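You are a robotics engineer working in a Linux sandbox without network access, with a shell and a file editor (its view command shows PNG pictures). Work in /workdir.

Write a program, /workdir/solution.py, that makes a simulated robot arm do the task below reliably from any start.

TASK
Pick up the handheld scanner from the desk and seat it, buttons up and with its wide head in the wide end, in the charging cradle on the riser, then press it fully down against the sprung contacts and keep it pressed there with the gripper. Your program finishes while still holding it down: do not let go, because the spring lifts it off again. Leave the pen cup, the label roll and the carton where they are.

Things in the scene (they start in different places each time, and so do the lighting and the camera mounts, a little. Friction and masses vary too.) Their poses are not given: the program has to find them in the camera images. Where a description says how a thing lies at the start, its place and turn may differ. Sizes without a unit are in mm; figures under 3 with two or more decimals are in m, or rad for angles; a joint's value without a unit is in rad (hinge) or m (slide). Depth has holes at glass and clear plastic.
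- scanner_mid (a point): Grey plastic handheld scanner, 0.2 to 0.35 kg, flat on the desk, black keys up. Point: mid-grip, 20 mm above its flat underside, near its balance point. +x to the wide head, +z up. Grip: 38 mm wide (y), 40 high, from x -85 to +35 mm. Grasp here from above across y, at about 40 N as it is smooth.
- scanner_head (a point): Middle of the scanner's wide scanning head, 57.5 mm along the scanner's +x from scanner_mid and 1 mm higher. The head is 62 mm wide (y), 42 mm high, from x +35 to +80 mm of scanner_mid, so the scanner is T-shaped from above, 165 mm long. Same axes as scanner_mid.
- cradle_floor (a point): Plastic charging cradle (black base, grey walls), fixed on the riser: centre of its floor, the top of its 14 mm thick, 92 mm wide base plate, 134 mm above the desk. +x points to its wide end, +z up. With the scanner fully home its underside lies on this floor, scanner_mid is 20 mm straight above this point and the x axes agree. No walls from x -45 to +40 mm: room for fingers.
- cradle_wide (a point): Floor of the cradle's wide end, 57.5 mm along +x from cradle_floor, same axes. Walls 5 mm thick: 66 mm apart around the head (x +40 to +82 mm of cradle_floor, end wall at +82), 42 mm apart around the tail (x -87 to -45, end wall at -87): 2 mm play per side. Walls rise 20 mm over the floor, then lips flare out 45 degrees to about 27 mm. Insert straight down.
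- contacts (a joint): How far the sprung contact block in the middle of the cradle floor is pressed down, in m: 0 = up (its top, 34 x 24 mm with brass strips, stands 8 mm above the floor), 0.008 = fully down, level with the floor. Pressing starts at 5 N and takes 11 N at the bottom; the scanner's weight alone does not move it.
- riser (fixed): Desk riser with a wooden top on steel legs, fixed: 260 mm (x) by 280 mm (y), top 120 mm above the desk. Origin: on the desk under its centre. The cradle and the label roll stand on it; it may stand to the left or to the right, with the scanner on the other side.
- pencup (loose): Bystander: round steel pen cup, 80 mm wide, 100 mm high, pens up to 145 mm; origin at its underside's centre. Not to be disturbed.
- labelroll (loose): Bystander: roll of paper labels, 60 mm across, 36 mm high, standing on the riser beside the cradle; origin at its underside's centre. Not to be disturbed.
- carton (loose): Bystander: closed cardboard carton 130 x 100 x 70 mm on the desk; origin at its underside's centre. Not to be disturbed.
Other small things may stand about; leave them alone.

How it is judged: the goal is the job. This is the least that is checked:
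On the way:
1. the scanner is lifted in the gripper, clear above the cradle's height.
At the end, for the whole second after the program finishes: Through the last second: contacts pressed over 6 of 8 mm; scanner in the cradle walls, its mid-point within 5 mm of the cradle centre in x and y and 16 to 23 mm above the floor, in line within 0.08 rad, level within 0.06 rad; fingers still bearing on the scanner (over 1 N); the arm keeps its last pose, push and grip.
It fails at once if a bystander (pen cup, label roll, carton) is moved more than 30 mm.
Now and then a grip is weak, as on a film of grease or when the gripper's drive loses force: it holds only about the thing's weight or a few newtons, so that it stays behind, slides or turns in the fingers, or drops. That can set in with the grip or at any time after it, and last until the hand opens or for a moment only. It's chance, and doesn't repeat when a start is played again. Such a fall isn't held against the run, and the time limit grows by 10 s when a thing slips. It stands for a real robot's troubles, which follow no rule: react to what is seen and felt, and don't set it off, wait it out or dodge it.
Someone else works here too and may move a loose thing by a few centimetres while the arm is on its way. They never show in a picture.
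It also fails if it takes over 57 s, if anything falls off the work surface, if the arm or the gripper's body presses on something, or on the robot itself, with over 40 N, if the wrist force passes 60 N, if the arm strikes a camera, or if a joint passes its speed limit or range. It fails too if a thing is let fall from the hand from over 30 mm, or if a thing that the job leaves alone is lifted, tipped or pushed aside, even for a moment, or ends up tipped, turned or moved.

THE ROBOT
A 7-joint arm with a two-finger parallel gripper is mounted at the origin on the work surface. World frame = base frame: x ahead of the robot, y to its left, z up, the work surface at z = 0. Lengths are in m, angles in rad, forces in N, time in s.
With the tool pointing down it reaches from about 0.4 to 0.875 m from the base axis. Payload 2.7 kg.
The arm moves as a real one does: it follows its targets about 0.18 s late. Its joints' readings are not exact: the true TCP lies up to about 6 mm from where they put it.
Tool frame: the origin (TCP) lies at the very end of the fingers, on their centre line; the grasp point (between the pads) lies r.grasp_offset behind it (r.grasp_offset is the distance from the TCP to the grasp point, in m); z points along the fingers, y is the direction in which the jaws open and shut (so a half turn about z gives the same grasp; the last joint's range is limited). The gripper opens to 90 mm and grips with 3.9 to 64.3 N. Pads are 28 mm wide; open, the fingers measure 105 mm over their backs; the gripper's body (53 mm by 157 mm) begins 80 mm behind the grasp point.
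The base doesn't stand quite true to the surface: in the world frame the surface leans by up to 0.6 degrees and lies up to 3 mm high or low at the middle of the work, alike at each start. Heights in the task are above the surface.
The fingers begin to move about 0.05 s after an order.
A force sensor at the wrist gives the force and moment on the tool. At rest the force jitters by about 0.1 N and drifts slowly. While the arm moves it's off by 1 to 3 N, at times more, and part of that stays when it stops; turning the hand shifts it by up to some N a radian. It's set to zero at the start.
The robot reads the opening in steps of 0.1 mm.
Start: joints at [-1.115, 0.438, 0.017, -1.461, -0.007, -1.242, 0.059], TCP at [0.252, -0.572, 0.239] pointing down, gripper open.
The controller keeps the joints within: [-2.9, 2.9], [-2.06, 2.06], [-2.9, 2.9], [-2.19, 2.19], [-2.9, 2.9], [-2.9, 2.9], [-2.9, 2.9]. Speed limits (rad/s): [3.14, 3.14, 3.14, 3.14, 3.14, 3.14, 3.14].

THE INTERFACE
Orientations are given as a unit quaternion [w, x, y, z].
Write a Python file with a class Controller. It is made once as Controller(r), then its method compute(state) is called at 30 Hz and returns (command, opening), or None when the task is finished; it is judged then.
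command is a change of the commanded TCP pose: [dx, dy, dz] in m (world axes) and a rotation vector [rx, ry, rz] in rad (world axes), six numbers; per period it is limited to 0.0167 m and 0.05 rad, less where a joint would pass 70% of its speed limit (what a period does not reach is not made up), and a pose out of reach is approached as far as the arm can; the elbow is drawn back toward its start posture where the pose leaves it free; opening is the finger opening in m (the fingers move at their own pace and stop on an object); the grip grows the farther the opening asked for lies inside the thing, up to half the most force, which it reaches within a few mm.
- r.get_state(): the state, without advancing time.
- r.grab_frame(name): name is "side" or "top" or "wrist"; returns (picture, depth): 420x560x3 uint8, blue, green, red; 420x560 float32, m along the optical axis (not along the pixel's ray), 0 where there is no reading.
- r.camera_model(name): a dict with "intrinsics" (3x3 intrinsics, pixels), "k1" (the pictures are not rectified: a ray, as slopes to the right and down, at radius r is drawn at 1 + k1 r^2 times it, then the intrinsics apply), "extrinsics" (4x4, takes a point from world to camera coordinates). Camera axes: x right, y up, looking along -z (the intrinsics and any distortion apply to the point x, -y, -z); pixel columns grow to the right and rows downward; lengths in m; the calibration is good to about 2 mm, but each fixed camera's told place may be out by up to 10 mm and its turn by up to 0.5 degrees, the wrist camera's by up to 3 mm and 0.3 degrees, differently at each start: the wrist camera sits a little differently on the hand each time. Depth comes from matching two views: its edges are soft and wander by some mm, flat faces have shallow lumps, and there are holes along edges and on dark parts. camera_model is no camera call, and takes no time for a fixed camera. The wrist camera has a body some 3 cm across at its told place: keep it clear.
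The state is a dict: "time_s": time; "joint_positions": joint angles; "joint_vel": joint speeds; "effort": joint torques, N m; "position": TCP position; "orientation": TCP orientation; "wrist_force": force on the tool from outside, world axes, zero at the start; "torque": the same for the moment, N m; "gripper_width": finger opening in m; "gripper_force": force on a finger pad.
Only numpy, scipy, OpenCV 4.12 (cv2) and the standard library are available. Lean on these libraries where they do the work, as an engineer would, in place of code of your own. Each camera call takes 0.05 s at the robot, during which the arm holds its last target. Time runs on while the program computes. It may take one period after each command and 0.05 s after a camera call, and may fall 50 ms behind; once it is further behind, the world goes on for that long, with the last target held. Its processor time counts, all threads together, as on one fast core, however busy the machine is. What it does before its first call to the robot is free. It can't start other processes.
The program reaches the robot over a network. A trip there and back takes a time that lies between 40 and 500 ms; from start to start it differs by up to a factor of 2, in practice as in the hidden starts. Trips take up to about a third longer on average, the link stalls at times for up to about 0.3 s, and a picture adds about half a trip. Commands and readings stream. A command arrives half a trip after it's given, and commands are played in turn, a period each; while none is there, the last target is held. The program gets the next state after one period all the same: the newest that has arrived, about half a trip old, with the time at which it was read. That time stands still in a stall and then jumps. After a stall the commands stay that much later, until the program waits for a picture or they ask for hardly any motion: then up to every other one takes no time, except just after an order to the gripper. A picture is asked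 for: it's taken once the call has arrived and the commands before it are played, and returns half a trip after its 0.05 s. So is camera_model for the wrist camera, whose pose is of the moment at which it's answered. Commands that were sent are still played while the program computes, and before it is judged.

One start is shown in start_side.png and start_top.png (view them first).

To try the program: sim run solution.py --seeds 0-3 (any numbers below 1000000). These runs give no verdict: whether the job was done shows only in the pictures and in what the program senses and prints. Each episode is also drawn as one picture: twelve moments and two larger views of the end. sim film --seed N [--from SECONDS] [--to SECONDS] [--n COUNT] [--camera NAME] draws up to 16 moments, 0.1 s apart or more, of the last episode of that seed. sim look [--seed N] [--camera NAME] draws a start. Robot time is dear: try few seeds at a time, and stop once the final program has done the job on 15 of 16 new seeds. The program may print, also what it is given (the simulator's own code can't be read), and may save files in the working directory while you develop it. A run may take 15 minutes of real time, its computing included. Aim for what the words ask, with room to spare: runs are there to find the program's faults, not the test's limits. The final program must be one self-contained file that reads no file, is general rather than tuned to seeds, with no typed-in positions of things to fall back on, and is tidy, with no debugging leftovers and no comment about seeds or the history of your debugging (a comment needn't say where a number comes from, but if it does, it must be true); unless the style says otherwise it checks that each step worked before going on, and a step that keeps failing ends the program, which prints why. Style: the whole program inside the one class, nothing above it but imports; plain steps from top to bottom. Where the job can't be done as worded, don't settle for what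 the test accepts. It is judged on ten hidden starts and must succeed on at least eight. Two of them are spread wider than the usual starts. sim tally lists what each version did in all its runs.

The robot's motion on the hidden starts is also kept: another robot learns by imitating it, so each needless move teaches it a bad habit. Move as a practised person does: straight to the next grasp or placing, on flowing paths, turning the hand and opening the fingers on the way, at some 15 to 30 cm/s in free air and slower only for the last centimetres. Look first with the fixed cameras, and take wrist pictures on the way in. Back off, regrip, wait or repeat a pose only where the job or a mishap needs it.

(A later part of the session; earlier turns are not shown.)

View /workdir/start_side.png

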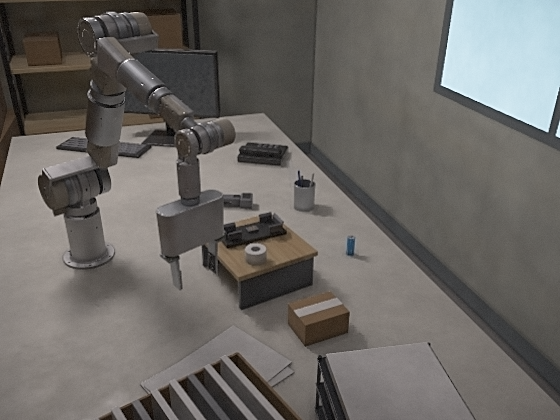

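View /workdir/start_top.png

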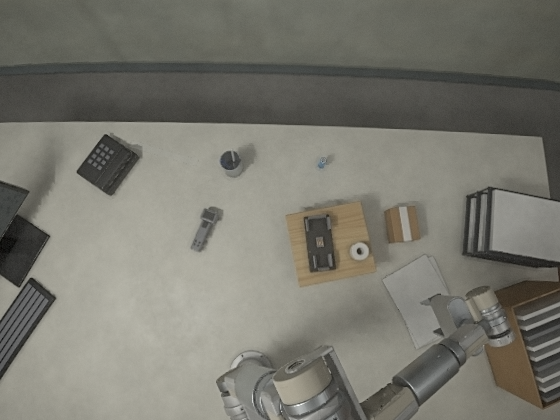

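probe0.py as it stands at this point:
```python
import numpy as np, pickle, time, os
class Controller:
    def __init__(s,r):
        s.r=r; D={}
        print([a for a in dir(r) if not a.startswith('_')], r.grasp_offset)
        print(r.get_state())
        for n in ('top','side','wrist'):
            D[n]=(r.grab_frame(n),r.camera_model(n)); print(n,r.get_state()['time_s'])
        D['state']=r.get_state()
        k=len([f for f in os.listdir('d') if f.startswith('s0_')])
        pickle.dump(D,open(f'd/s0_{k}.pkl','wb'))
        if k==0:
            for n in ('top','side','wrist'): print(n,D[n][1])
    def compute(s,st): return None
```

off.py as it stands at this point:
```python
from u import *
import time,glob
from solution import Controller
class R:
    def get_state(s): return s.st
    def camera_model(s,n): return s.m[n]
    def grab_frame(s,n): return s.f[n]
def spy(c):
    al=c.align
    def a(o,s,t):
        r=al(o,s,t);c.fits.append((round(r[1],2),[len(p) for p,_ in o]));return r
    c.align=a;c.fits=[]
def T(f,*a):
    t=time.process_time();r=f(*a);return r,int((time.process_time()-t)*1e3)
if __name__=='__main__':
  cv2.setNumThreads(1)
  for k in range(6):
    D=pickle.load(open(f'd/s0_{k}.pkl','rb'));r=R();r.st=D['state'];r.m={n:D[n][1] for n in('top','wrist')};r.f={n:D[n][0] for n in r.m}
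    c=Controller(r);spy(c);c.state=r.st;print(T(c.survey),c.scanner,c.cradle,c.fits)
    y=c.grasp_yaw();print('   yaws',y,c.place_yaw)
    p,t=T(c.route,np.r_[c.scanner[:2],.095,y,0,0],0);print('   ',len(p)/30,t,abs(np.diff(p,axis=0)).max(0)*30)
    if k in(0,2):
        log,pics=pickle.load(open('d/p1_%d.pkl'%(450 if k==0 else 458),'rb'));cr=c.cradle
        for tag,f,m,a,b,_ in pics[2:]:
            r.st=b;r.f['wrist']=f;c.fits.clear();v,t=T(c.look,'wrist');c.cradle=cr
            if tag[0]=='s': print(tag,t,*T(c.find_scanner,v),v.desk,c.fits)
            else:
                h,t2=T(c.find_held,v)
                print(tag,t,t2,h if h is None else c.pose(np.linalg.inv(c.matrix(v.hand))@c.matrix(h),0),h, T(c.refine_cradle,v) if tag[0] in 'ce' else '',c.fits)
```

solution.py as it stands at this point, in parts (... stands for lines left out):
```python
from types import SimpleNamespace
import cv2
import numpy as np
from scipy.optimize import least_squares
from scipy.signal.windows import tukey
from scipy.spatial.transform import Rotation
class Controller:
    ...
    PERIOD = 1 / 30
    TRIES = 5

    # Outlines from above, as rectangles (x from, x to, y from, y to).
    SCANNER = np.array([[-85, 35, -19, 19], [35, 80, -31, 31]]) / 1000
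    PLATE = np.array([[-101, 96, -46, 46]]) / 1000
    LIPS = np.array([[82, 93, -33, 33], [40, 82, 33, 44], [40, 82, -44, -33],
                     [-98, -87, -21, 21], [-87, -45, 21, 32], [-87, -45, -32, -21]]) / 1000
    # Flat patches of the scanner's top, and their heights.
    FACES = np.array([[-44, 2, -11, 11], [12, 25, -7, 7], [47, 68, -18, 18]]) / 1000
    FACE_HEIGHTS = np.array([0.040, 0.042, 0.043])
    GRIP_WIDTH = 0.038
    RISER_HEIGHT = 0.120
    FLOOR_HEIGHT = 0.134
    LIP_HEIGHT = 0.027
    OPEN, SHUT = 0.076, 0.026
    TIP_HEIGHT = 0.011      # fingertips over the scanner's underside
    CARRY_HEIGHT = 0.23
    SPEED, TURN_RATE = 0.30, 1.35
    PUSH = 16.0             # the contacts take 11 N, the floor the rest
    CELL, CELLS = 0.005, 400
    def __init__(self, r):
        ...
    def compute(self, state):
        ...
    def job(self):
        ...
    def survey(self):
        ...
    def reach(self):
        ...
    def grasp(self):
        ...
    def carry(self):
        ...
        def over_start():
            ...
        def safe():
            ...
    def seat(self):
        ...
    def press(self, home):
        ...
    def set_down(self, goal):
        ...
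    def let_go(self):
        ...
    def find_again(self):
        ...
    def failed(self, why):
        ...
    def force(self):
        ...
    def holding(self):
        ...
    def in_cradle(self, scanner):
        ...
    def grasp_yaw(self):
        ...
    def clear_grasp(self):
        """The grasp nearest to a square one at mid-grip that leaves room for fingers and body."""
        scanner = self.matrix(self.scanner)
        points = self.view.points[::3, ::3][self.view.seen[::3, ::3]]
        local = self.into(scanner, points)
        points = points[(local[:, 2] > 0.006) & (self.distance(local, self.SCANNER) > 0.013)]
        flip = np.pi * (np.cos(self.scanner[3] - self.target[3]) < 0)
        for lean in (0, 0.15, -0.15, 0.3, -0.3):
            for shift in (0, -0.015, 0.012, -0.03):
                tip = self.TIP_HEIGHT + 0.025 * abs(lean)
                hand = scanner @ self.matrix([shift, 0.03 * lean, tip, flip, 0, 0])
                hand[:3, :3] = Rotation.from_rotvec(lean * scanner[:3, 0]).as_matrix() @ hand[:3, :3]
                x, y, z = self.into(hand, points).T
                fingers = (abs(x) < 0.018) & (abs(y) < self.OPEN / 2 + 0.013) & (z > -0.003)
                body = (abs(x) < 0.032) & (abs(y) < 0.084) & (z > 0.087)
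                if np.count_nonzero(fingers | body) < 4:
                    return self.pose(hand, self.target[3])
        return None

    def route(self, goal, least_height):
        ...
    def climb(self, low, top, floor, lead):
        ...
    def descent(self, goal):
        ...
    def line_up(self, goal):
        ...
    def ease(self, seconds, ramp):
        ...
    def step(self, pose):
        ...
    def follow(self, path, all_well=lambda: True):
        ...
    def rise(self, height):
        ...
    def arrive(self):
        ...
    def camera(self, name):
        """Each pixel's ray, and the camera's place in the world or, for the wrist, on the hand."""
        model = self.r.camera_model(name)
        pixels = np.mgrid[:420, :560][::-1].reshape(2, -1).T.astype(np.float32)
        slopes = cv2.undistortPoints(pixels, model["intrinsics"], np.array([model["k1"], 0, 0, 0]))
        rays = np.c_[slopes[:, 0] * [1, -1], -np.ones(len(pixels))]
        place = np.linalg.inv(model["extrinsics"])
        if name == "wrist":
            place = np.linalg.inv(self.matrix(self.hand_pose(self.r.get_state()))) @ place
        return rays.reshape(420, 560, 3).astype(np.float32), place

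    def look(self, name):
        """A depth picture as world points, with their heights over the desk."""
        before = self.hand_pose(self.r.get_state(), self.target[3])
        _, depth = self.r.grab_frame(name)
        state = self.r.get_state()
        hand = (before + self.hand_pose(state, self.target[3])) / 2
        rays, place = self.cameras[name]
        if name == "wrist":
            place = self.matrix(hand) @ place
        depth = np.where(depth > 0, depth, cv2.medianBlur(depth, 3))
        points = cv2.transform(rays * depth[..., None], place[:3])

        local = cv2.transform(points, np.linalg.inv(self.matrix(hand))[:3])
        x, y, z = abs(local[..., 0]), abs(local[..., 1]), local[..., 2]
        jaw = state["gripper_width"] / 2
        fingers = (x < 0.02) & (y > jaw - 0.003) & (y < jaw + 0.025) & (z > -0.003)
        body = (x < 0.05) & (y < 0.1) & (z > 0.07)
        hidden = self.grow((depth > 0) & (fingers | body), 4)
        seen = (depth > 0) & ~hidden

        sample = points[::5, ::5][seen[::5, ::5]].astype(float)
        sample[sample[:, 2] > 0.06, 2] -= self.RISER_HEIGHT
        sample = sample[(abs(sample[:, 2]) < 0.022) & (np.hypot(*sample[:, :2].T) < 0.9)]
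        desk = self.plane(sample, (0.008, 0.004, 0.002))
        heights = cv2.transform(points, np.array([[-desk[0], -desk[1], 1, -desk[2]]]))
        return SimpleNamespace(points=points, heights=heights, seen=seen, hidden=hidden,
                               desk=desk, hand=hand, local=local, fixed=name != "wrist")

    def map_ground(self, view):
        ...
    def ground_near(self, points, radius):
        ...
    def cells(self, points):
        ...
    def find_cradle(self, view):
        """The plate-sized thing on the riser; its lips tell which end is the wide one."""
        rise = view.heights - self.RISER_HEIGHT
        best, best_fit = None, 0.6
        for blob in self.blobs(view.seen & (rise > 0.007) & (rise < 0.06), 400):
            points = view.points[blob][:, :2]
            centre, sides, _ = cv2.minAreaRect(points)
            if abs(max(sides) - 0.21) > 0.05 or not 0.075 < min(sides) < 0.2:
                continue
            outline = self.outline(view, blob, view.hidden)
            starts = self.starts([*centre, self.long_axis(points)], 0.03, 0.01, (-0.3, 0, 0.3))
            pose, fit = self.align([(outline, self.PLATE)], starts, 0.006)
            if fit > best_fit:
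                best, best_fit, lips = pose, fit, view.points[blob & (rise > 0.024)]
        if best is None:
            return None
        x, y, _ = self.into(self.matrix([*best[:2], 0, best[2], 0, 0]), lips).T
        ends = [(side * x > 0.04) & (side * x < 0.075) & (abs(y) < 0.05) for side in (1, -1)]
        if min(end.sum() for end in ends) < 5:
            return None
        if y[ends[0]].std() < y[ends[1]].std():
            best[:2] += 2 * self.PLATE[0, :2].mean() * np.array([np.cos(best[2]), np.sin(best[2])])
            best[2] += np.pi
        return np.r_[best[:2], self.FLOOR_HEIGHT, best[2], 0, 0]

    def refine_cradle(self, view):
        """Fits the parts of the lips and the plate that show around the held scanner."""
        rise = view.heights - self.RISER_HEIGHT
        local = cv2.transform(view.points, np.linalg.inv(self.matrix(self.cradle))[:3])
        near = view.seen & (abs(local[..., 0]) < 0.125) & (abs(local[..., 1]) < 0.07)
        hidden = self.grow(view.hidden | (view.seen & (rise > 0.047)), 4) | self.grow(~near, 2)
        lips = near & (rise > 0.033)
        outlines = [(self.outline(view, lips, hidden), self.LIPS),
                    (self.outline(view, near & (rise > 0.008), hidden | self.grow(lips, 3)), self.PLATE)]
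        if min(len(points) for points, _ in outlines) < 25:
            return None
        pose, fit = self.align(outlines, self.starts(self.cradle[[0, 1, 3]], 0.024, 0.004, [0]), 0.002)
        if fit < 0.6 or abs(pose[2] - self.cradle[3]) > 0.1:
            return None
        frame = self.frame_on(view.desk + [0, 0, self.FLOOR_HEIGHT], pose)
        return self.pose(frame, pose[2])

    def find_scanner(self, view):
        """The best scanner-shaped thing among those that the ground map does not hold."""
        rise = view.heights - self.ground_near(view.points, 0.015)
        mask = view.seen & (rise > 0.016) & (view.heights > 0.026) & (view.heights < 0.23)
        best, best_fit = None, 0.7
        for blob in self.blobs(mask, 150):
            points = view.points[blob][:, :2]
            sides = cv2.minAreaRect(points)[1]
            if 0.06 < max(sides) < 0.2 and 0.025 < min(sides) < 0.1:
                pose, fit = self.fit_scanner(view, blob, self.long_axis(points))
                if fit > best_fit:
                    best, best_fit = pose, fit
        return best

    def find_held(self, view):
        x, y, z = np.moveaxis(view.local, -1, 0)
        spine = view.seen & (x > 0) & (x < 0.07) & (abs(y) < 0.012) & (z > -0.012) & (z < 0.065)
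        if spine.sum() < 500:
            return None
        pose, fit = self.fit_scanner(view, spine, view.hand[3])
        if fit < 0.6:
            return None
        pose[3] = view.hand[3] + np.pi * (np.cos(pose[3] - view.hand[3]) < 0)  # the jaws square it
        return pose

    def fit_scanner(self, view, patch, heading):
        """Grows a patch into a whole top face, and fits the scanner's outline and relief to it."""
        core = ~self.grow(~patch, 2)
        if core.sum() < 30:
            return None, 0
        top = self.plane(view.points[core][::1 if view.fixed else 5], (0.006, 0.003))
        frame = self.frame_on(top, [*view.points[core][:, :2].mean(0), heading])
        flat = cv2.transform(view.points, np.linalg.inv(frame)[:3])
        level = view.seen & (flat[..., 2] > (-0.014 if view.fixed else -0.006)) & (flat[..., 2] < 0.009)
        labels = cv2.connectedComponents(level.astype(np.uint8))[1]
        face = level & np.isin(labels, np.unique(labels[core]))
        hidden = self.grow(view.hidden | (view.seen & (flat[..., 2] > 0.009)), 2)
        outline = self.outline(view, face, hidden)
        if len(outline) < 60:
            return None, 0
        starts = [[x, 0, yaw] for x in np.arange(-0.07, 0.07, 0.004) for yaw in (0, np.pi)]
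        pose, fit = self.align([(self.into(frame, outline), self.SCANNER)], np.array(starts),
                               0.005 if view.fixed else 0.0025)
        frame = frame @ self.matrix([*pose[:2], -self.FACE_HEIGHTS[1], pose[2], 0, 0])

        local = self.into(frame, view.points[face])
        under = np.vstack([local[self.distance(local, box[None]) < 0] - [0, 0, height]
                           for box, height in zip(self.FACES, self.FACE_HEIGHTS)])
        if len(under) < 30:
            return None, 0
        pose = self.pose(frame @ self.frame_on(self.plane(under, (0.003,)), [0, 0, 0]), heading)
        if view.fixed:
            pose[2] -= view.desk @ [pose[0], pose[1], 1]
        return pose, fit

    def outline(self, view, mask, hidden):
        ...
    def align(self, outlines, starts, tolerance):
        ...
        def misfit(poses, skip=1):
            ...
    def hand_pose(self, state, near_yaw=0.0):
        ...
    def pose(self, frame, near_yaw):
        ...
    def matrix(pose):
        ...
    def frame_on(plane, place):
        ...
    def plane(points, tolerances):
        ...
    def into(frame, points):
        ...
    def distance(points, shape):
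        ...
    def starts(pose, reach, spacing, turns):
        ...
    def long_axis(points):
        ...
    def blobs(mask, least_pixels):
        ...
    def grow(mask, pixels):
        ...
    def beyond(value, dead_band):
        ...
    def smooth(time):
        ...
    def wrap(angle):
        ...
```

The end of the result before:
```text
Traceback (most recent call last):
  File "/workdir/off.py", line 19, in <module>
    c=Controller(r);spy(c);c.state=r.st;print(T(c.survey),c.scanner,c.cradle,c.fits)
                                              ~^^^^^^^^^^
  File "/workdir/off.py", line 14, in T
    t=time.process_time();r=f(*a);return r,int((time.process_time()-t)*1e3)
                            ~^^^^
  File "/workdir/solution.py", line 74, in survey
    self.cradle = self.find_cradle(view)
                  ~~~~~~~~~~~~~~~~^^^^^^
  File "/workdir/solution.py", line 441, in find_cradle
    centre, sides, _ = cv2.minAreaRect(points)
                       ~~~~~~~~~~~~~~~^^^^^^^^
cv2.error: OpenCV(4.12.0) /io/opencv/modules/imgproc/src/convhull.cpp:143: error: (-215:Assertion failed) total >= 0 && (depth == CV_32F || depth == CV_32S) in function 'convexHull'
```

```bash
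cd /workdir; sed -i 's/points = view.points\[blob\]\[:, :2\]$/points = view.points[blob][:, :2].copy()/' solution.py; OMP_NUM_THREADS=1 python3 off.py | sed 's/np.float64//g'
```

```text
(True, 159) [ 0.4465  0.367   0.0006 -6.0624 -0.0122  0.0406] [ 0.3946 -0.1332  0.134   0.2606  0.      0.    ] [((0.96), [163]), ((0.79), [106])]
   yaws 0.2208013889105921 0.2606435775337321
    3.9 24 [0.0969 0.3001 0.0908 0.4245 0.0005 0.    ]
s22 16 None 28 [-0.0008  0.0032 -0.0001] [((0.69), [383])]
s0.14 11 None 26 [-0.0016  0.0025 -0.0003] [((0.68), [474])]
s0.08 9 [ 0.4515  0.3542 -0.0002  0.193  -0.0011  0.0033] 30 [-0.0015  0.0026 -0.0004] [((0.86), [497])]
s0 9 [ 0.452   0.3546 -0.0003 -6.0851 -0.      0.0032] 34 [-0.0014  0.003  -0.0008] [((0.98), [556])]
grip 11 21 [ 0.0009  0.0004 -0.0148  0.     -0.0004  0.0011] [ 0.4515  0.3608  0.      0.2033 -0.0013  0.0018]  [((0.87), [369])]
lift 10 2 None None  []
c24 9 2 None None (array([ 0.403 , -0.1455,  0.1368,  0.241 ,  0.0014, -0.0049]), 14) [((0.9), [418, 169])]
c0.21 9 2 None None (array([ 0.403 , -0.1456,  0.1366,  0.2421,  0.0011, -0.004 ]), 14) [((0.93), [450, 185])]
c0.185 11 2 None None (array([ 0.4027, -0.1454,  0.1366,  0.2381,  0.0012, -0.0042]), 16) [((0.95), [516, 198])]
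end 9 27 None None (array([ 0.4029, -0.1456,  0.1365,  0.2412,  0.0007, -0.004 ]), 13) [((0.27), [173]), ((0.97), [653, 181])]
(True, 179) [ 0.5485  0.1459  0.0006  3.1184  0.0131 -0.1581] [ 0.526  -0.0839  0.134   0.0213  0.      0.    ] [((0.87), [158]), ((0.89), [105]), ((0.18), [183])]
   yaws -0.02321830366890465 -3.1202724476765002
    3.3333333333333335 31 [0.1124 0.2717 0.2381 0.429  0.0006 0.    ]
(True, 154) [ 0.4632 -0.2851 -0.001  -2.8651 -0.036   0.0543] [0.5738 0.2104 0.134  6.0362 0.     0.    ] [((0.84), [159]), ((0.85), [98])]
   yaws 0.2764969737343347 2.894648641238266
    1.9 24 [0.1715 0.2325 0.1642 1.1621 0.0013 0.    ]
s22 10 None 30 [-0.001  -0.0087 -0.0009] [((0.59), [369])]
s0.14 10 [ 0.4788 -0.2908  0.001  -2.8322 -0.0041  0.009 ] 29 [-0.0004 -0.0065 -0.0007] [((0.75), [420])]
s0.08 10 [ 0.4783 -0.2917  0.0011 -2.8155 -0.0042  0.0106] 33 [-0.0005 -0.0063 -0.0006] [((0.81), [440])]
s0 11 [ 0.478  -0.2912  0.0011 -2.8053 -0.0046  0.0065] 32 [-0.0001 -0.006  -0.0007] [((0.92), [437])]
grip 9 24 [-0.0152 -0.0015 -0.0136 -0.     -0.0028  0.0043] [ 0.4729 -0.2717  0.0011 -2.8309 -0.0023  0.0039]  [((1.0), [264])]
lift 12 26 [ 0.0997 -0.0055 -0.0133  3.1416  0.0028 -0.0026] [ 0.3616 -0.3029  0.2266  0.3106  0.0037 -0.0009]  [((0.84), [273])]
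c24 11 29 [ 0.0996 -0.0042 -0.0133  3.1416  0.0029 -0.0049] [ 0.672   0.1857  0.2277  2.9233  0.0035 -0.0042] (array([ 0.5618,  0.2084,  0.1328,  6.0445, -0.0023, -0.0014]), 13) [((0.89), [268]), ((0.79), [189, 46])]
c0.21 11 28 [ 0.0996 -0.0027 -0.0133  3.1416  0.0033 -0.003 ] [ 0.6704  0.1867  0.196   2.9231  0.0006 -0.0007] (array([ 0.5611,  0.2089,  0.1323,  6.0258, -0.0018, -0.0028]), 13) [((0.94), [271]), ((0.81), [243, 66])]
c0.185 11 25 [ 0.0996 -0.0037 -0.0134  3.1416  0.0015 -0.0045] [ 0.671   0.186   0.1717  2.923   0.     -0.0033] (array([ 0.561 ,  0.2091,  0.1325,  6.0221, -0.0018, -0.0027]), 14) [((0.98), [279]), ((0.79), [281, 98])]
end 12 25 [ 0.0997 -0.0041 -0.0133  3.1416  0.0004  0.0021] [0.6731 0.1819 0.1338 2.9178 0.0041 0.0041] (array([ 0.5616,  0.2092,  0.1328,  6.0222, -0.0023, -0.0024]), 16) [((0.98), [262]), ((0.93), [486, 135])]
0.6 s: Stopping: the top camera shows no scanner.
(False, 282) None [0.4963 0.2876 0.134  6.0755 0.     0.    ] [((0.9), [167]), ((0.68), [102]), ((0.9), [167]), ((0.68), [102]), ((0.9), [167]), ((0.68), [102])]
Traceback (most recent call last):
  File "/workdir/off.py", line 20, in <module>
    y=c.grasp_yaw();print('   yaws',y,c.place_yaw)
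  File "/workdir/solution.py", line 253, in grasp_yaw
    bearings = [np.arctan2(p[1], p[0]) for p in (self.target, self.scanner, self.cradle)]
                           ~^^^
TypeError: 'NoneType' object is not subscriptable
```

```bash
cd /workdir; cat > viz.py <<'E'
from off import *
TILES=[]
def draw(c):
    al=c.align
    def a(o,s,t):
        r=al(o,s,t);I=np.zeros((330,640,3),np.uint8);F=c.matrix([*r[0][:2],0,r[0][2],0,0])
        for (p,sh),cl in zip(o,((0,255,0),(0,200,255))):
            for b in sh: cv2.rectangle(I,(int(320+b[0]*3000),int(165-b[2]*3000)),(int(320+b[1]*3000),int(165-b[3]*3000)),(110,110,110))
            for q in c.into(F,p): cv2.circle(I,(int(320+q[0]*3000),int(165-q[1]*3000)),1,cl,-1)
        cv2.putText(I,'%s %.2f'%(getattr(c,'tag',''),r[1]),(5,15),0,.5,(255,255,255));TILES.append(I);return r
    c.align=a
def save(n=3):
    while len(TILES)%n:TILES.append(TILES[0]*0)
    cv2.imwrite('m.png',np.vstack([np.hstack(TILES[i:i+n]) for i in range(0,len(TILES),n)]))
if __name__=='__main__':
  for k in (0,2):
    D=pickle.load(open(f'd/s0_{k}.pkl','rb'));r=R();r.st=D['state'];r.m={n:D[n][1] for n in('top','wrist')};r.f={n:D[n][0] for n in r.m}
    c=Controller(r);draw(c);c.state=r.st;c.survey()
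    log,pics=pickle.load(open('d/p1_%d.pkl'%(450 if k==0 else 458),'rb'));cr=c.cradle
    for tag,f,m,a,b,_ in pics[2:]:
        if tag not in('s22','s0.08','c0.21','grip'):continue
        r.st=b;r.f['wrist']=f;v=c.look('wrist');c.tag=tag
        if tag[0]=='s':c.find_scanner(v)
        else:
            c.find_held(v)
            if tag[0]=='c':c.refine_cradle(v)
  save()
E
python3 viz.py
```

View /workdir/m.png

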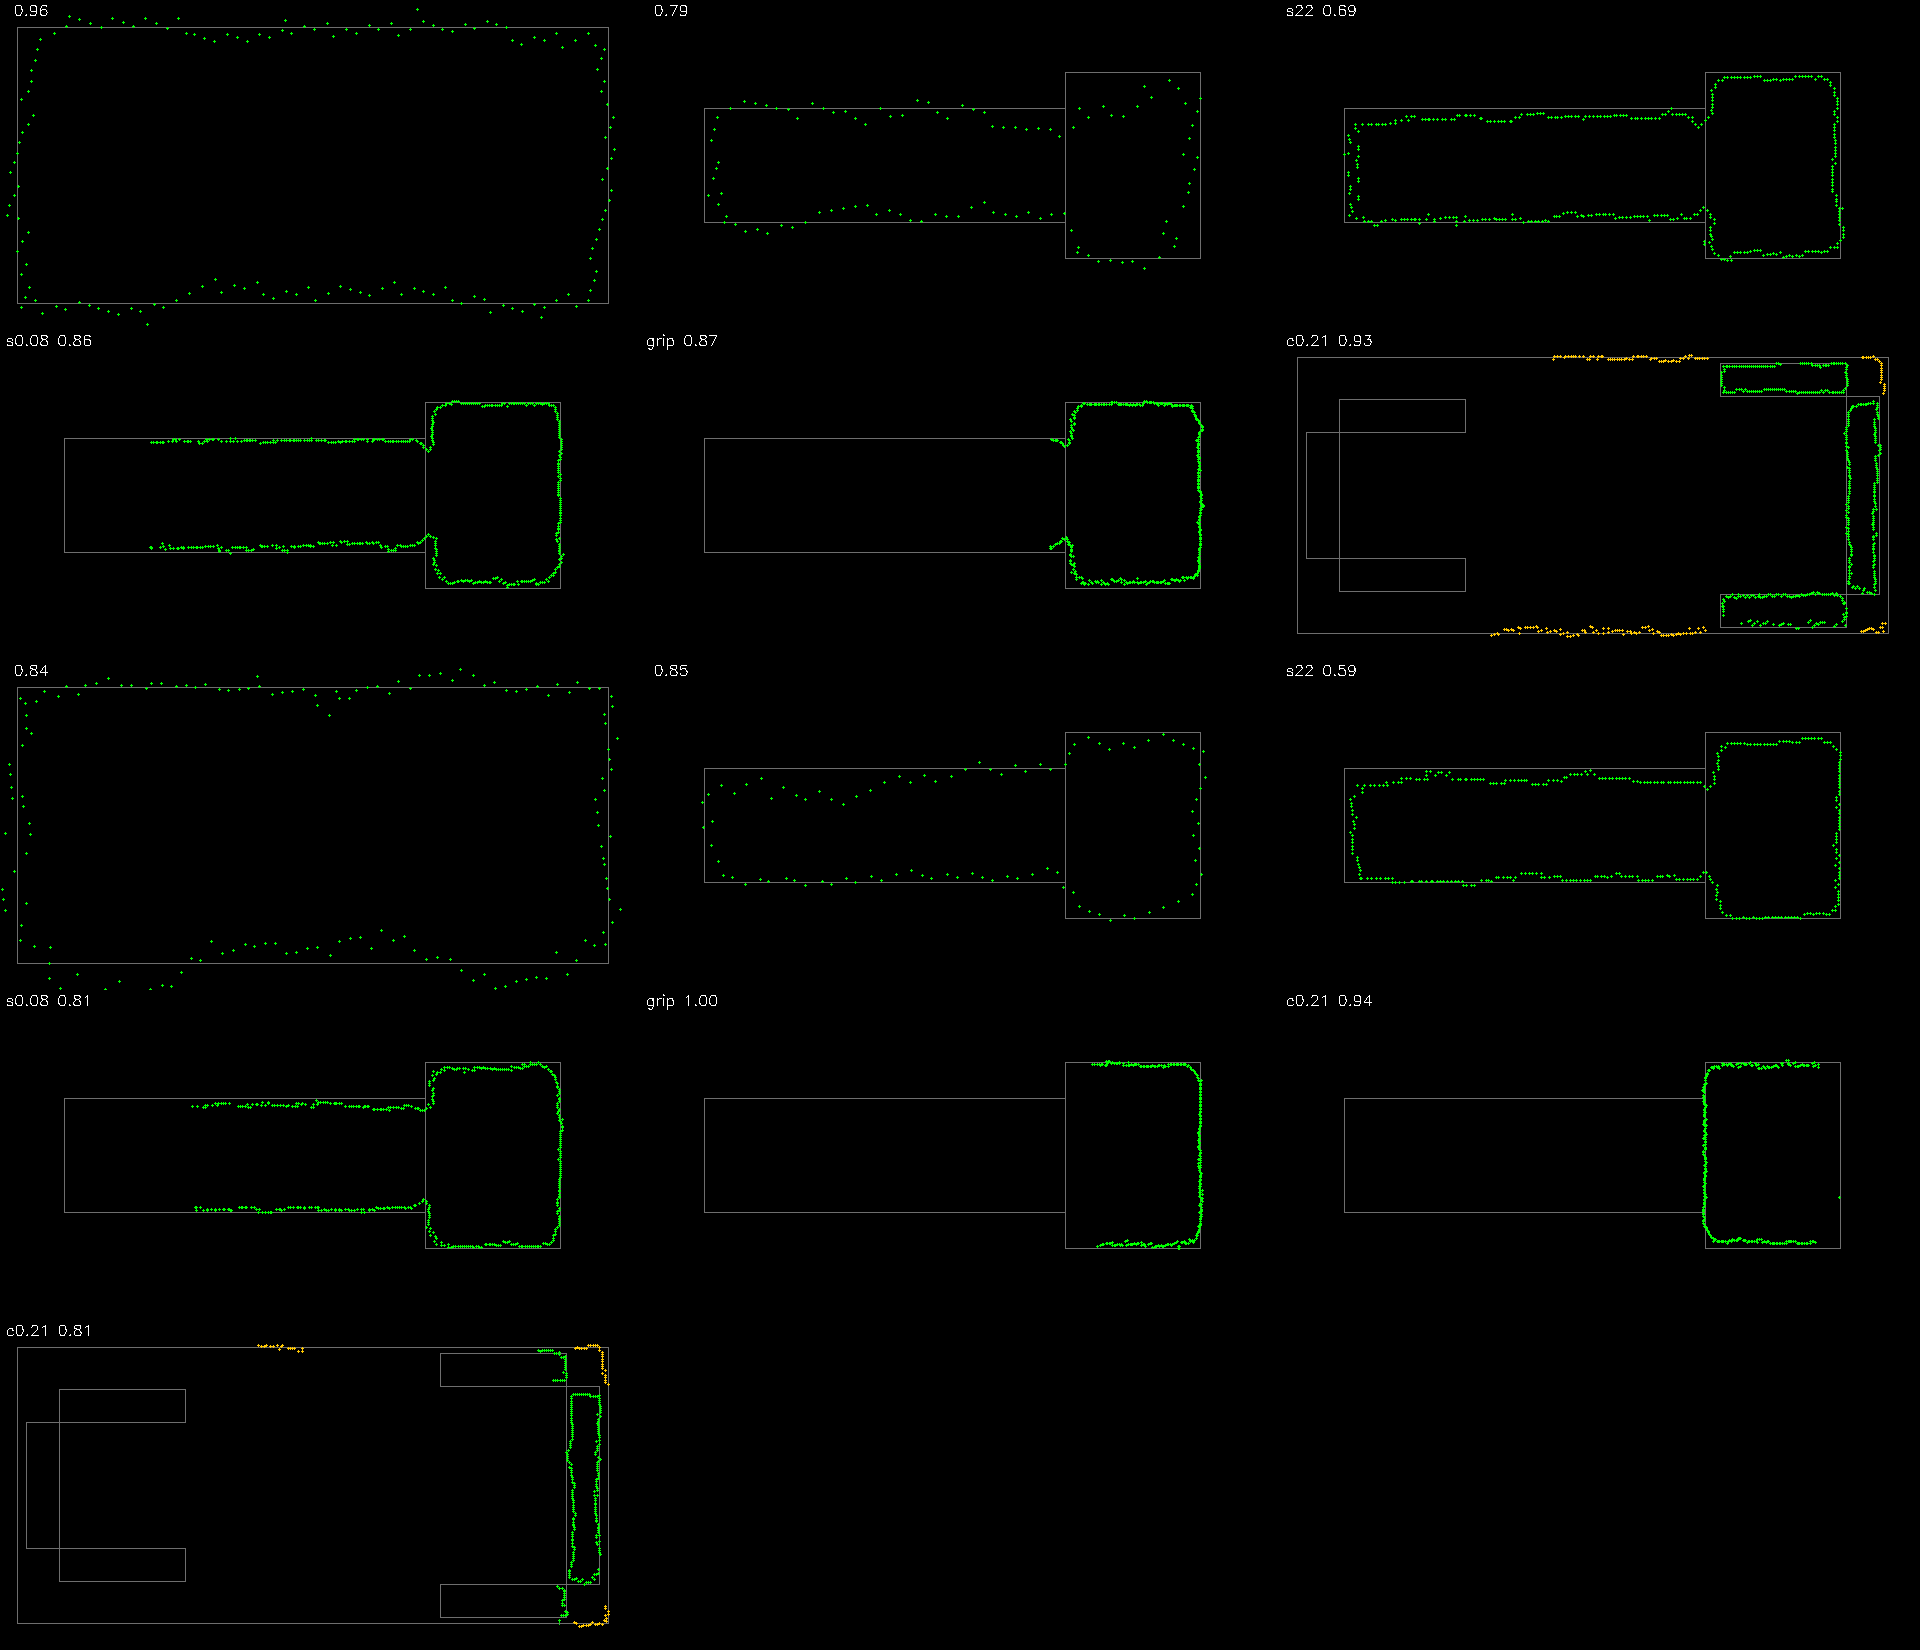

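```bash
cd /workdir; python3 - <<'E'
s=open('solution.py').read()
def rep(a,b,n=1):
    global s
    assert s.count(a)==n,(a,s.count(a));s=s.replace(a,b)
rep("self.fit_scanner(view, blob, self.long_axis(points))","self.fit_scanner(view, blob, self.long_axis(points), (0, np.pi))")
rep("""        pose, fit = self.fit_scanner(view, spine, view.hand[3])
        if fit < 0.6:
            return None
        pose[3] = view.hand[3] + np.pi * (np.cos(pose[3] - view.hand[3]) < 0)  # the jaws square it
        return pose
""","""        heading = view.hand[3] + self.flip
        pose, fit = self.fit_scanner(view, spine, heading, [0])
        if fit < 0.6:
            return None
        pose[3] = heading  # the jaws square it better than the picture can tell
        return pose
""")
rep("def fit_scanner(self, view, patch, heading):","def fit_scanner(self, view, patch, heading, turns):")
rep("for yaw in (0, np.pi)]","for yaw in turns]")
rep("(-0.014 if view.fixed else -0.006)","(-0.018 if view.fixed else -0.008)")
rep("""        pose, fit = self.align([(self.into(frame, outline), self.SCANNER)], np.array(starts),
                               0.005 if view.fixed else 0.0025)
""","""        pixel = np.linalg.norm(frame[:3, 3] - view.eye) / view.focal
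        shape = self.SCANNER + (0.6 if view.fixed else 1.6) * pixel * self.INWARD
        pose, fit = self.align([(self.into(frame, outline), shape)], np.array(starts),
                               0.0015 + 1.3 * pixel)
""")
rep("    # Flat patches","    INWARD = np.array([1, -1, 1, -1])  # soft depth edges make an outline look smaller\n    # Flat patches")
rep("(self.outline(view, lips, hidden), self.LIPS)","(self.outline(view, lips, hidden), self.LIPS + 0.0007 * self.INWARD)")
rep("astype(np.float32), place\n","astype(np.float32), place, model[\"intrinsics\"][0, 0]\n")
rep("rays, place = self.cameras[name]","rays, place, focal = self.cameras[name]")
rep("""desk=desk, hand=hand, local=local, fixed=name != "wrist")""","""desk=desk, hand=hand, local=local, eye=place[:3, 3], focal=focal,
                               fixed=name != "wrist")""")
rep("        flip = np.pi * (np.cos(self.scanner[3]","        self.flip = np.pi * (np.cos(self.scanner[3]")
rep("tip, flip, 0, 0]","tip, self.flip, 0, 0]")
open('solution.py','w').write(s)
E
sed -i 's/spy(c);c.state/spy(c);c.flip=0;c.state/' off.py; OMP_NUM_THREADS=1 python3 off.py | sed 's/np.float64//g'
cat > wrap.txt <<'E'

import pickle, time
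Base = Controller
class Rec:
    def __init__(s, r): s.r=r; s.pics=[]; s.models={}
    def get_state(s): return s.r.get_state()
    def camera_model(s,n): s.models[n]=(s.r.camera_model(n),s.r.get_state()); return s.models[n][0]
    def grab_frame(s,n):
        a=s.r.get_state(); f=s.r.grab_frame(n); s.pics.append((n,f,a,s.r.get_state())); return f
class Controller(Base):
    def __init__(s,r):
        Base.__init__(s,Rec(r)); s.log=[]; s.tag=''; s.ev=[]; s.fits=[]
        np.set_printoptions(precision=4,suppress=True,linewidth=200)
    def align(s,o,st,t):
        r=Base.align(s,o,st,t); s.fits.append(round(float(r[1]),2)); return r
    def compute(s,st):
        out=Base.compute(s,st)
        g=s.steps; names=[]
        while g is not None and g.gi_frame is not None: names.append(g.gi_code.co_name); g=g.gi_yieldfrom
        tag='/'.join(names[1:])
        if tag!=s.tag: s.ev.append('%s@%.1f'%(tag,st['time_s'])); s.tag=tag
        s.log.append(dict(st,target=s.target.copy(),tag=tag,op=s.opening,tare=getattr(s,'tare',np.zeros(3))))
        if out is None:
            key='%d_%d'%tuple(np.round(s.first[:2]*1000))
            print(key,' '.join(s.ev)); print('fits',s.fits)
            pickle.dump((s.log,s.r.pics,s.r.models),open(f'd/r_{key}.pkl','wb'))
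            return None
        return s.hook(out,st,tag)
    def hook(s,out,st,tag): return out
    def survey(s):
        ok=Base.survey(s); s.first=s.cradle.copy(); print('top',s.scanner,s.cradle); return ok
    def find_scanner(s,v):
        p=Base.find_scanner(s,v)
        if hasattr(s,'first'): print(' scanner',v.fixed,p,'desk %.4f'%(v.desk@[*v.hand[:2],1]))
        return p
    def find_held(s,v):
        p=Base.find_held(s,v)
        print(' held',None if p is None else (s.pose(np.linalg.inv(s.matrix(v.hand))@s.matrix(p),0),'rise %.4f'%(p[2]-v.desk@[p[0],p[1],1]-.134)),'F',s.force()); return p
    def refine_cradle(s,v):
        p=Base.refine_cradle(s,v); print(' cradle',p); return p
    def press(s,home):
        n=len(s.log); ok=yield from Base.press(s,home)
        F=np.array([l['wrist_force']-l['tare'] for l in s.log[n:]] or [[0,0,0]])
        print(' press',ok,'err',s.hand_pose(s.state,home[3])-home,'maxF',abs(F).max(0).round(1),'tq',s.state['torque'].round(2)); return ok
E
cat solution.py wrap.txt > dbg.py; sim run dbg.py --seeds 0-3
```

```text
(True, 132) [ 0.4457  0.3665  0.0005  0.1742 -0.0156  0.0297] [ 0.3946 -0.1332  0.134   0.2606  0.      0.    ] [((0.96), [163]), ((0.95), [103])]
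   yaws 0.17422282555553847 0.2606435775337321
    3.9 23 [0.0969 0.3001 0.0908 0.4102 0.0005 0.    ]
s22 11 [ 0.4532  0.3564  0.0007  0.1941 -0.0012  0.0062] 22 [-0.0008  0.0032 -0.0001] [((0.99), [379])]
s0.14 9 [ 0.4526  0.3551 -0.0002  0.1949 -0.0011  0.0013] 23 [-0.0016  0.0025 -0.0003] [((0.99), [480])]
s0.08 8 [ 0.4528  0.3549 -0.0002  0.1964 -0.0014  0.0045] 26 [-0.0015  0.0026 -0.0004] [((1.0), [494])]
s0 8 [ 0.4532  0.3549 -0.0003 -6.0845 -0.0001  0.0034] 28 [-0.0014  0.003  -0.0008] [((1.0), [553])]
grip 8 16 [ 0.0019  0.0008 -0.0148  0.     -0.0003  0.002 ] [ 0.4524  0.3614  0.      0.2033 -0.0012  0.0027]  [((1.0), [372])]
lift 8 1 None None  []
c24 8 1 None None (array([ 0.4032, -0.1454,  0.1368,  0.2427,  0.0014, -0.0049]), 11) [((0.97), [418, 169])]
c0.21 7 1 None None (array([ 0.4029, -0.1455,  0.1366,  0.2446,  0.0011, -0.004 ]), 12) [((0.98), [450, 185])]
c0.185 7 1 None None (array([ 0.4028, -0.1453,  0.1366,  0.2402,  0.0012, -0.0042]), 13) [((0.98), [516, 198])]
end 8 24 None None (array([ 0.4028, -0.1455,  0.1365,  0.2424,  0.0007, -0.004 ]), 13) [((0.36), [174]), ((0.99), [653, 181])]
(True, 138) [ 0.5481  0.1462  0.0007  3.0921  0.0084 -0.1529] [ 0.526  -0.0839  0.134   0.0213  0.      0.    ] [((0.87), [158]), ((0.99), [107]), ((0.19), [203])]
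   yaws -0.04948356930471798 -3.1202724476765002
    3.3333333333333335 23 [0.1122 0.2718 0.2381 0.419  0.0006 0.    ]
(True, 131) [ 0.4623 -0.284  -0.0009 -2.8473 -0.0342  0.0727] [0.5738 0.2104 0.134  6.0362 0.     0.    ] [((0.84), [159]), ((1.0), [103])]
   yaws 0.2943051689688355 2.894648641238266
    1.9 23 [0.1708 0.2333 0.1642 1.1763 0.0013 0.    ]
s22 8 [ 0.4611 -0.284   0.0011 -2.8241 -0.0053 -0.0053] 20 [-0.001  -0.0087 -0.0009] [((0.99), [374])]
s0.14 7 [ 0.4773 -0.2912  0.001  -2.8139 -0.0041  0.0069] 21 [-0.0004 -0.0065 -0.0007] [((0.99), [423])]
s0.08 7 [ 0.4772 -0.2913  0.0011 -2.813  -0.0042  0.0098] 22 [-0.0005 -0.0063 -0.0006] [((1.0), [443])]
s0 7 [ 0.4772 -0.2911  0.0011 -2.8146 -0.0046  0.0061] 26 [-0.0001 -0.006  -0.0007] [((1.0), [426])]
grip 8 16 [-0.0142 -0.0017 -0.0136 -0.     -0.0029  0.0044] [ 0.4719 -0.2718  0.0011 -2.8309 -0.0024  0.004 ]  [((1.0), [264])]
lift 7 16 [-0.0142 -0.0023 -0.0136 -0.     -0.0036  0.0026] [ 0.471  -0.2711  0.2262 -2.831  -0.0045  0.0009]  [((1.0), [275])]
c24 8 18 [-0.0143 -0.0019 -0.0136 -0.     -0.0026  0.0058] [ 0.5613  0.2126  0.2273 -0.2183 -0.0032  0.005 ] (array([ 0.5624,  0.2082,  0.1328,  6.0411, -0.0023, -0.0014]), 12) [((0.99), [265]), ((0.94), [189, 46])]
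c0.21 7 15 [-0.0143 -0.0017 -0.0137 -0.     -0.0035  0.0029] [ 0.5595  0.2124  0.1959 -0.2185 -0.0008  0.0006] (array([ 0.5617,  0.2087,  0.1323,  6.025 , -0.0018, -0.0028]), 11) [((1.0), [271]), ((0.95), [243, 66])]
c0.185 8 16 [-0.0143 -0.0014 -0.0137 -0.     -0.0035  0.0046] [ 0.5603  0.2129  0.1715 -0.2186 -0.0021  0.0034] (array([ 0.5618,  0.209 ,  0.1325,  6.0223, -0.0018, -0.0027]), 10) [((1.0), [276]), ((0.96), [281, 98])]
end 7 17 [-0.0143 -0.0021 -0.0135 -0.     -0.0029 -0.0019] [ 0.5623  0.2091  0.1332 -0.2238 -0.0065 -0.004 ] (array([ 0.5621,  0.2092,  0.1328,  6.0232, -0.0023, -0.0024]), 12) [((0.98), [266]), ((0.97), [486, 135])]
(True, 115) [ 0.602  -0.1205  0.0006 -0.2477  0.0812 -0.009 ] [0.4963 0.2876 0.134  6.0755 0.     0.    ] [((0.9), [167]), ((1.0), [101])]
   yaws -0.24772795001549341 -0.20766452777229694
    2.6 23 [0.1805 0.2324 0.1155 0.4679 0.0009 0.    ]
(True, 114) [ 0.6515  0.1072 -0.0004  0.3799 -0.0138 -0.0921] [ 0.3966 -0.1799  0.134   6.1424  0.      0.    ] [((0.96), [167]), ((1.0), [96])]
   yaws 0.3799400941391121 -0.14081721788189505
    3.3333333333333335 23 [0.1495 0.2538 0.1293 0.5742 0.0006 0.    ]
(True, 115) [ 0.5008 -0.2914 -0.0017 -0.5202  0.0046  0.0037] [0.5332 0.3614 0.134  6.0466 0.     0.    ] [((0.82), [154]), ((0.22), [177]), ((0.99), [100])]
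   yaws -0.520193095112737 -0.23660425670747232
    1.9333333333333333 16 [0.1954 0.2198 0.159  0.499  0.0013 0.0001]
seed 0: ran (11.5 s, 0.06 s of it while the program computed)
  peaks (forces smoothed over 0.04 s; joint_speed as a share of its limit): {'wrist_N': 19.02, 'joint_speed': 0.17}
  printed:
    top [ 0.6009 -0.1219  0.0002  6.0171  0.0823 -0.0104] [0.495  0.2873 0.134  6.0635 0.     0.    ]
     scanner False [ 0.5995 -0.122   0.0055  6.039  -0.0029  0.0006] desk 0.0058
     held (array([ 0.0008, -0.003 , -0.0142, -0.    ,  0.0013,  0.002 ]), 'rise 0.0552') F [0. 0. 0.]
     cradle [ 0.4857  0.2862  0.1383  6.061  -0.0027  0.0061]
     press True err [ 0.0002 -0.0005 -0.0021 -0.0002 -0.0036  0.0011] maxF [ 2.9  1.6 18.6] tq [-0.15  1.12 -0.03]
     held (array([ 0.0008, -0.0029, -0.0142, -0.    ,  0.0082, -0.0001]), 'rise -0.0006') F [-1.9893 -0.8    19.3154]
    The scanner is home and held down.
    495_287 reach/follow@0.0 grasp/follow@2.9 grasp@4.1 carry/follow@4.6 seat/follow@7.0 seat/press/press@7.6 @9.9
    fits [0.89, 1.0, 1.0, 0.98, 0.94, 0.98]
seed 1: ran (23.26 s, 0.06 s of it while the program computed)
  peaks (forces smoothed over 0.04 s; joint_speed as a share of its limit): {'wrist_N': 27.76, 'joint_speed': 0.25}
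  printed:
    top [ 0.4472  0.3646  0.      0.1751  0.0096 -0.1121] [ 0.3944 -0.1334  0.134   0.2424  0.      0.    ]
     scanner False [ 0.4533  0.3556  0.0014  0.2003 -0.0033  0.0103] desk 0.0015
     held (array([ 0.0021,  0.0002, -0.0125,  0.    ,  0.0008, -0.0034]), 'rise 0.0594') F [0. 0. 0.]
     cradle [ 0.4028 -0.1456  0.137   0.2442  0.0011 -0.0046]
    11.5 s: The scanner slid in the fingers.
     press False err [ 0.0007 -0.0006 -0.005   0.0001 -0.003  -0.0008] maxF [ 1.7  1.5 10.2] tq [ 0.16 -0.04  0.02]
     scanner False [ 0.4039 -0.1454  0.1433 -6.0402 -0.0014 -0.0033] desk 0.0014
     scanner False [ 0.4042 -0.1453  0.1448 -6.042  -0.0011 -0.0024] desk 0.0029
     held (array([-0.0006,  0.0013, -0.0125,  0.    ,  0.002 , -0.0019]), 'rise 0.0080') F [-0.3989 -0.001   1.5595]
     cradle [ 0.4026 -0.1457  0.1365  0.2376  0.0007 -0.0043]
     press True err [ 0.0009  0.0012 -0.      0.0006 -0.0048 -0.0017] maxF [ 6.4  4.4 27.7] tq [-0.53  0.14  0.06]
     held (array([-0.0007,  0.001 , -0.0125,  0.    ,  0.0049, -0.0011]), 'rise -0.0000') F [ 0.9814 -2.8427 17.9382]
    The scanner is home and held down.
    394_-133 reach/follow@0.0 grasp/follow@4.2 grasp@5.4 carry/follow@5.9 seat/follow@8.5 seat/press/press@9.2 let_go/follow@11.5 let_go@11.5 let_go/rise/follow@12.0 reach/follow@12.7 grasp/follow@13.5 grasp@14.8 seat/press/press@15.3 @21.7
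    fits [0.97, 0.9, 1.0, 0.98, 0.95, 1.0, 1.0, 1.0, 0.99, 0.99]
seed 2: ran (11.63 s, 0.05 s of it while the program computed)
  peaks (forces smoothed over 0.04 s; joint_speed as a share of its limit): {'wrist_N': 20.73, 'joint_speed': 0.26}; upsets: ['scanner was moved 19 mm at 1.8 s']
  printed:
    top [ 0.4626 -0.2844 -0.001  -2.8365 -0.0197  0.0191] [0.5725 0.2098 0.134  6.0344 0.     0.    ]
     scanner False [ 0.4734 -0.2977  0.0041 -2.8158 -0.0039  0.008 ] desk 0.0039
     held (array([ 0.0029, -0.0018, -0.0148,  3.1416,  0.0021, -0.0035]), 'rise 0.0606') F [0. 0. 0.]
     cradle [ 0.5689  0.2115  0.1334  6.0221 -0.0017  0.0007]
     press True err [ 0.0004 -0.0004 -0.0002  0.0009  0.003  -0.0021] maxF [ 2.7  2.  23.9] tq [ 0.12 -0.18 -0.04]
     held (array([ 0.003 , -0.0014, -0.0148,  3.1416,  0.0035, -0.0039]), 'rise 0.0004') F [ 0.8549 -0.1361 16.4345]
    The scanner is home and held down.
    573_210 reach/follow@0.0 grasp/follow@2.2 grasp@3.5 carry/follow@4.0 seat/follow@6.8 seat/press/press@7.5 @10.1
    fits [0.85, 1.0, 0.99, 0.99, 0.99, 0.98]
seed 3: ran (12.81 s, 0.12 s of it while the program computed)
  peaks (forces smoothed over 0.04 s; joint_speed as a share of its limit): {'wrist_N': 19.06, 'joint_speed': 0.33}; upsets: ['scanner was moved 25 mm at 2.8 s']
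  printed:
    top [ 0.5483  0.1458 -0.0012  3.0849 -0.0047 -0.0703] [ 0.524  -0.0836  0.134   6.3115  0.      0.    ]
     scanner False [ 0.5416  0.1742  0.0033  3.0878  0.0019 -0.0074] desk 0.0033
     held (array([ 0.0004, -0.001 , -0.0133,  3.1416,  0.0005,  0.0087]), 'rise 0.0569') F [0. 0. 0.]
     cradle [ 0.5284 -0.0754  0.1377  6.3279 -0.0008 -0.0094]
     press True err [ 0.0003 -0.001  -0.0013 -0.0002 -0.0003  0.0001] maxF [ 4.9  1.8 19. ] tq [0.57 0.96 0.01]
     held (array([ 0.0005, -0.0015, -0.0133, -3.1416,  0.0012,  0.0062]), 'rise -0.0000') F [-4.8864  1.877  19.4456]
    The scanner is home and held down.
    524_-84 reach/follow@0.0 grasp/follow@3.6 grasp@4.8 carry/follow@5.3 seat/follow@8.5 seat/press/press@9.2 @11.3
    fits [0.86, 1.0, 0.26, 1.0, 1.0, 0.97, 1.0]
seed 0 drawn, picture: /workdir/pics/film_14_0.png
seed 1 drawn, picture: /workdir/pics/film_14_1.png
seed 2 drawn, picture: /workdir/pics/film_14_2.png
seed 3 drawn, picture: /workdir/pics/film_14_3.png
4 run
```

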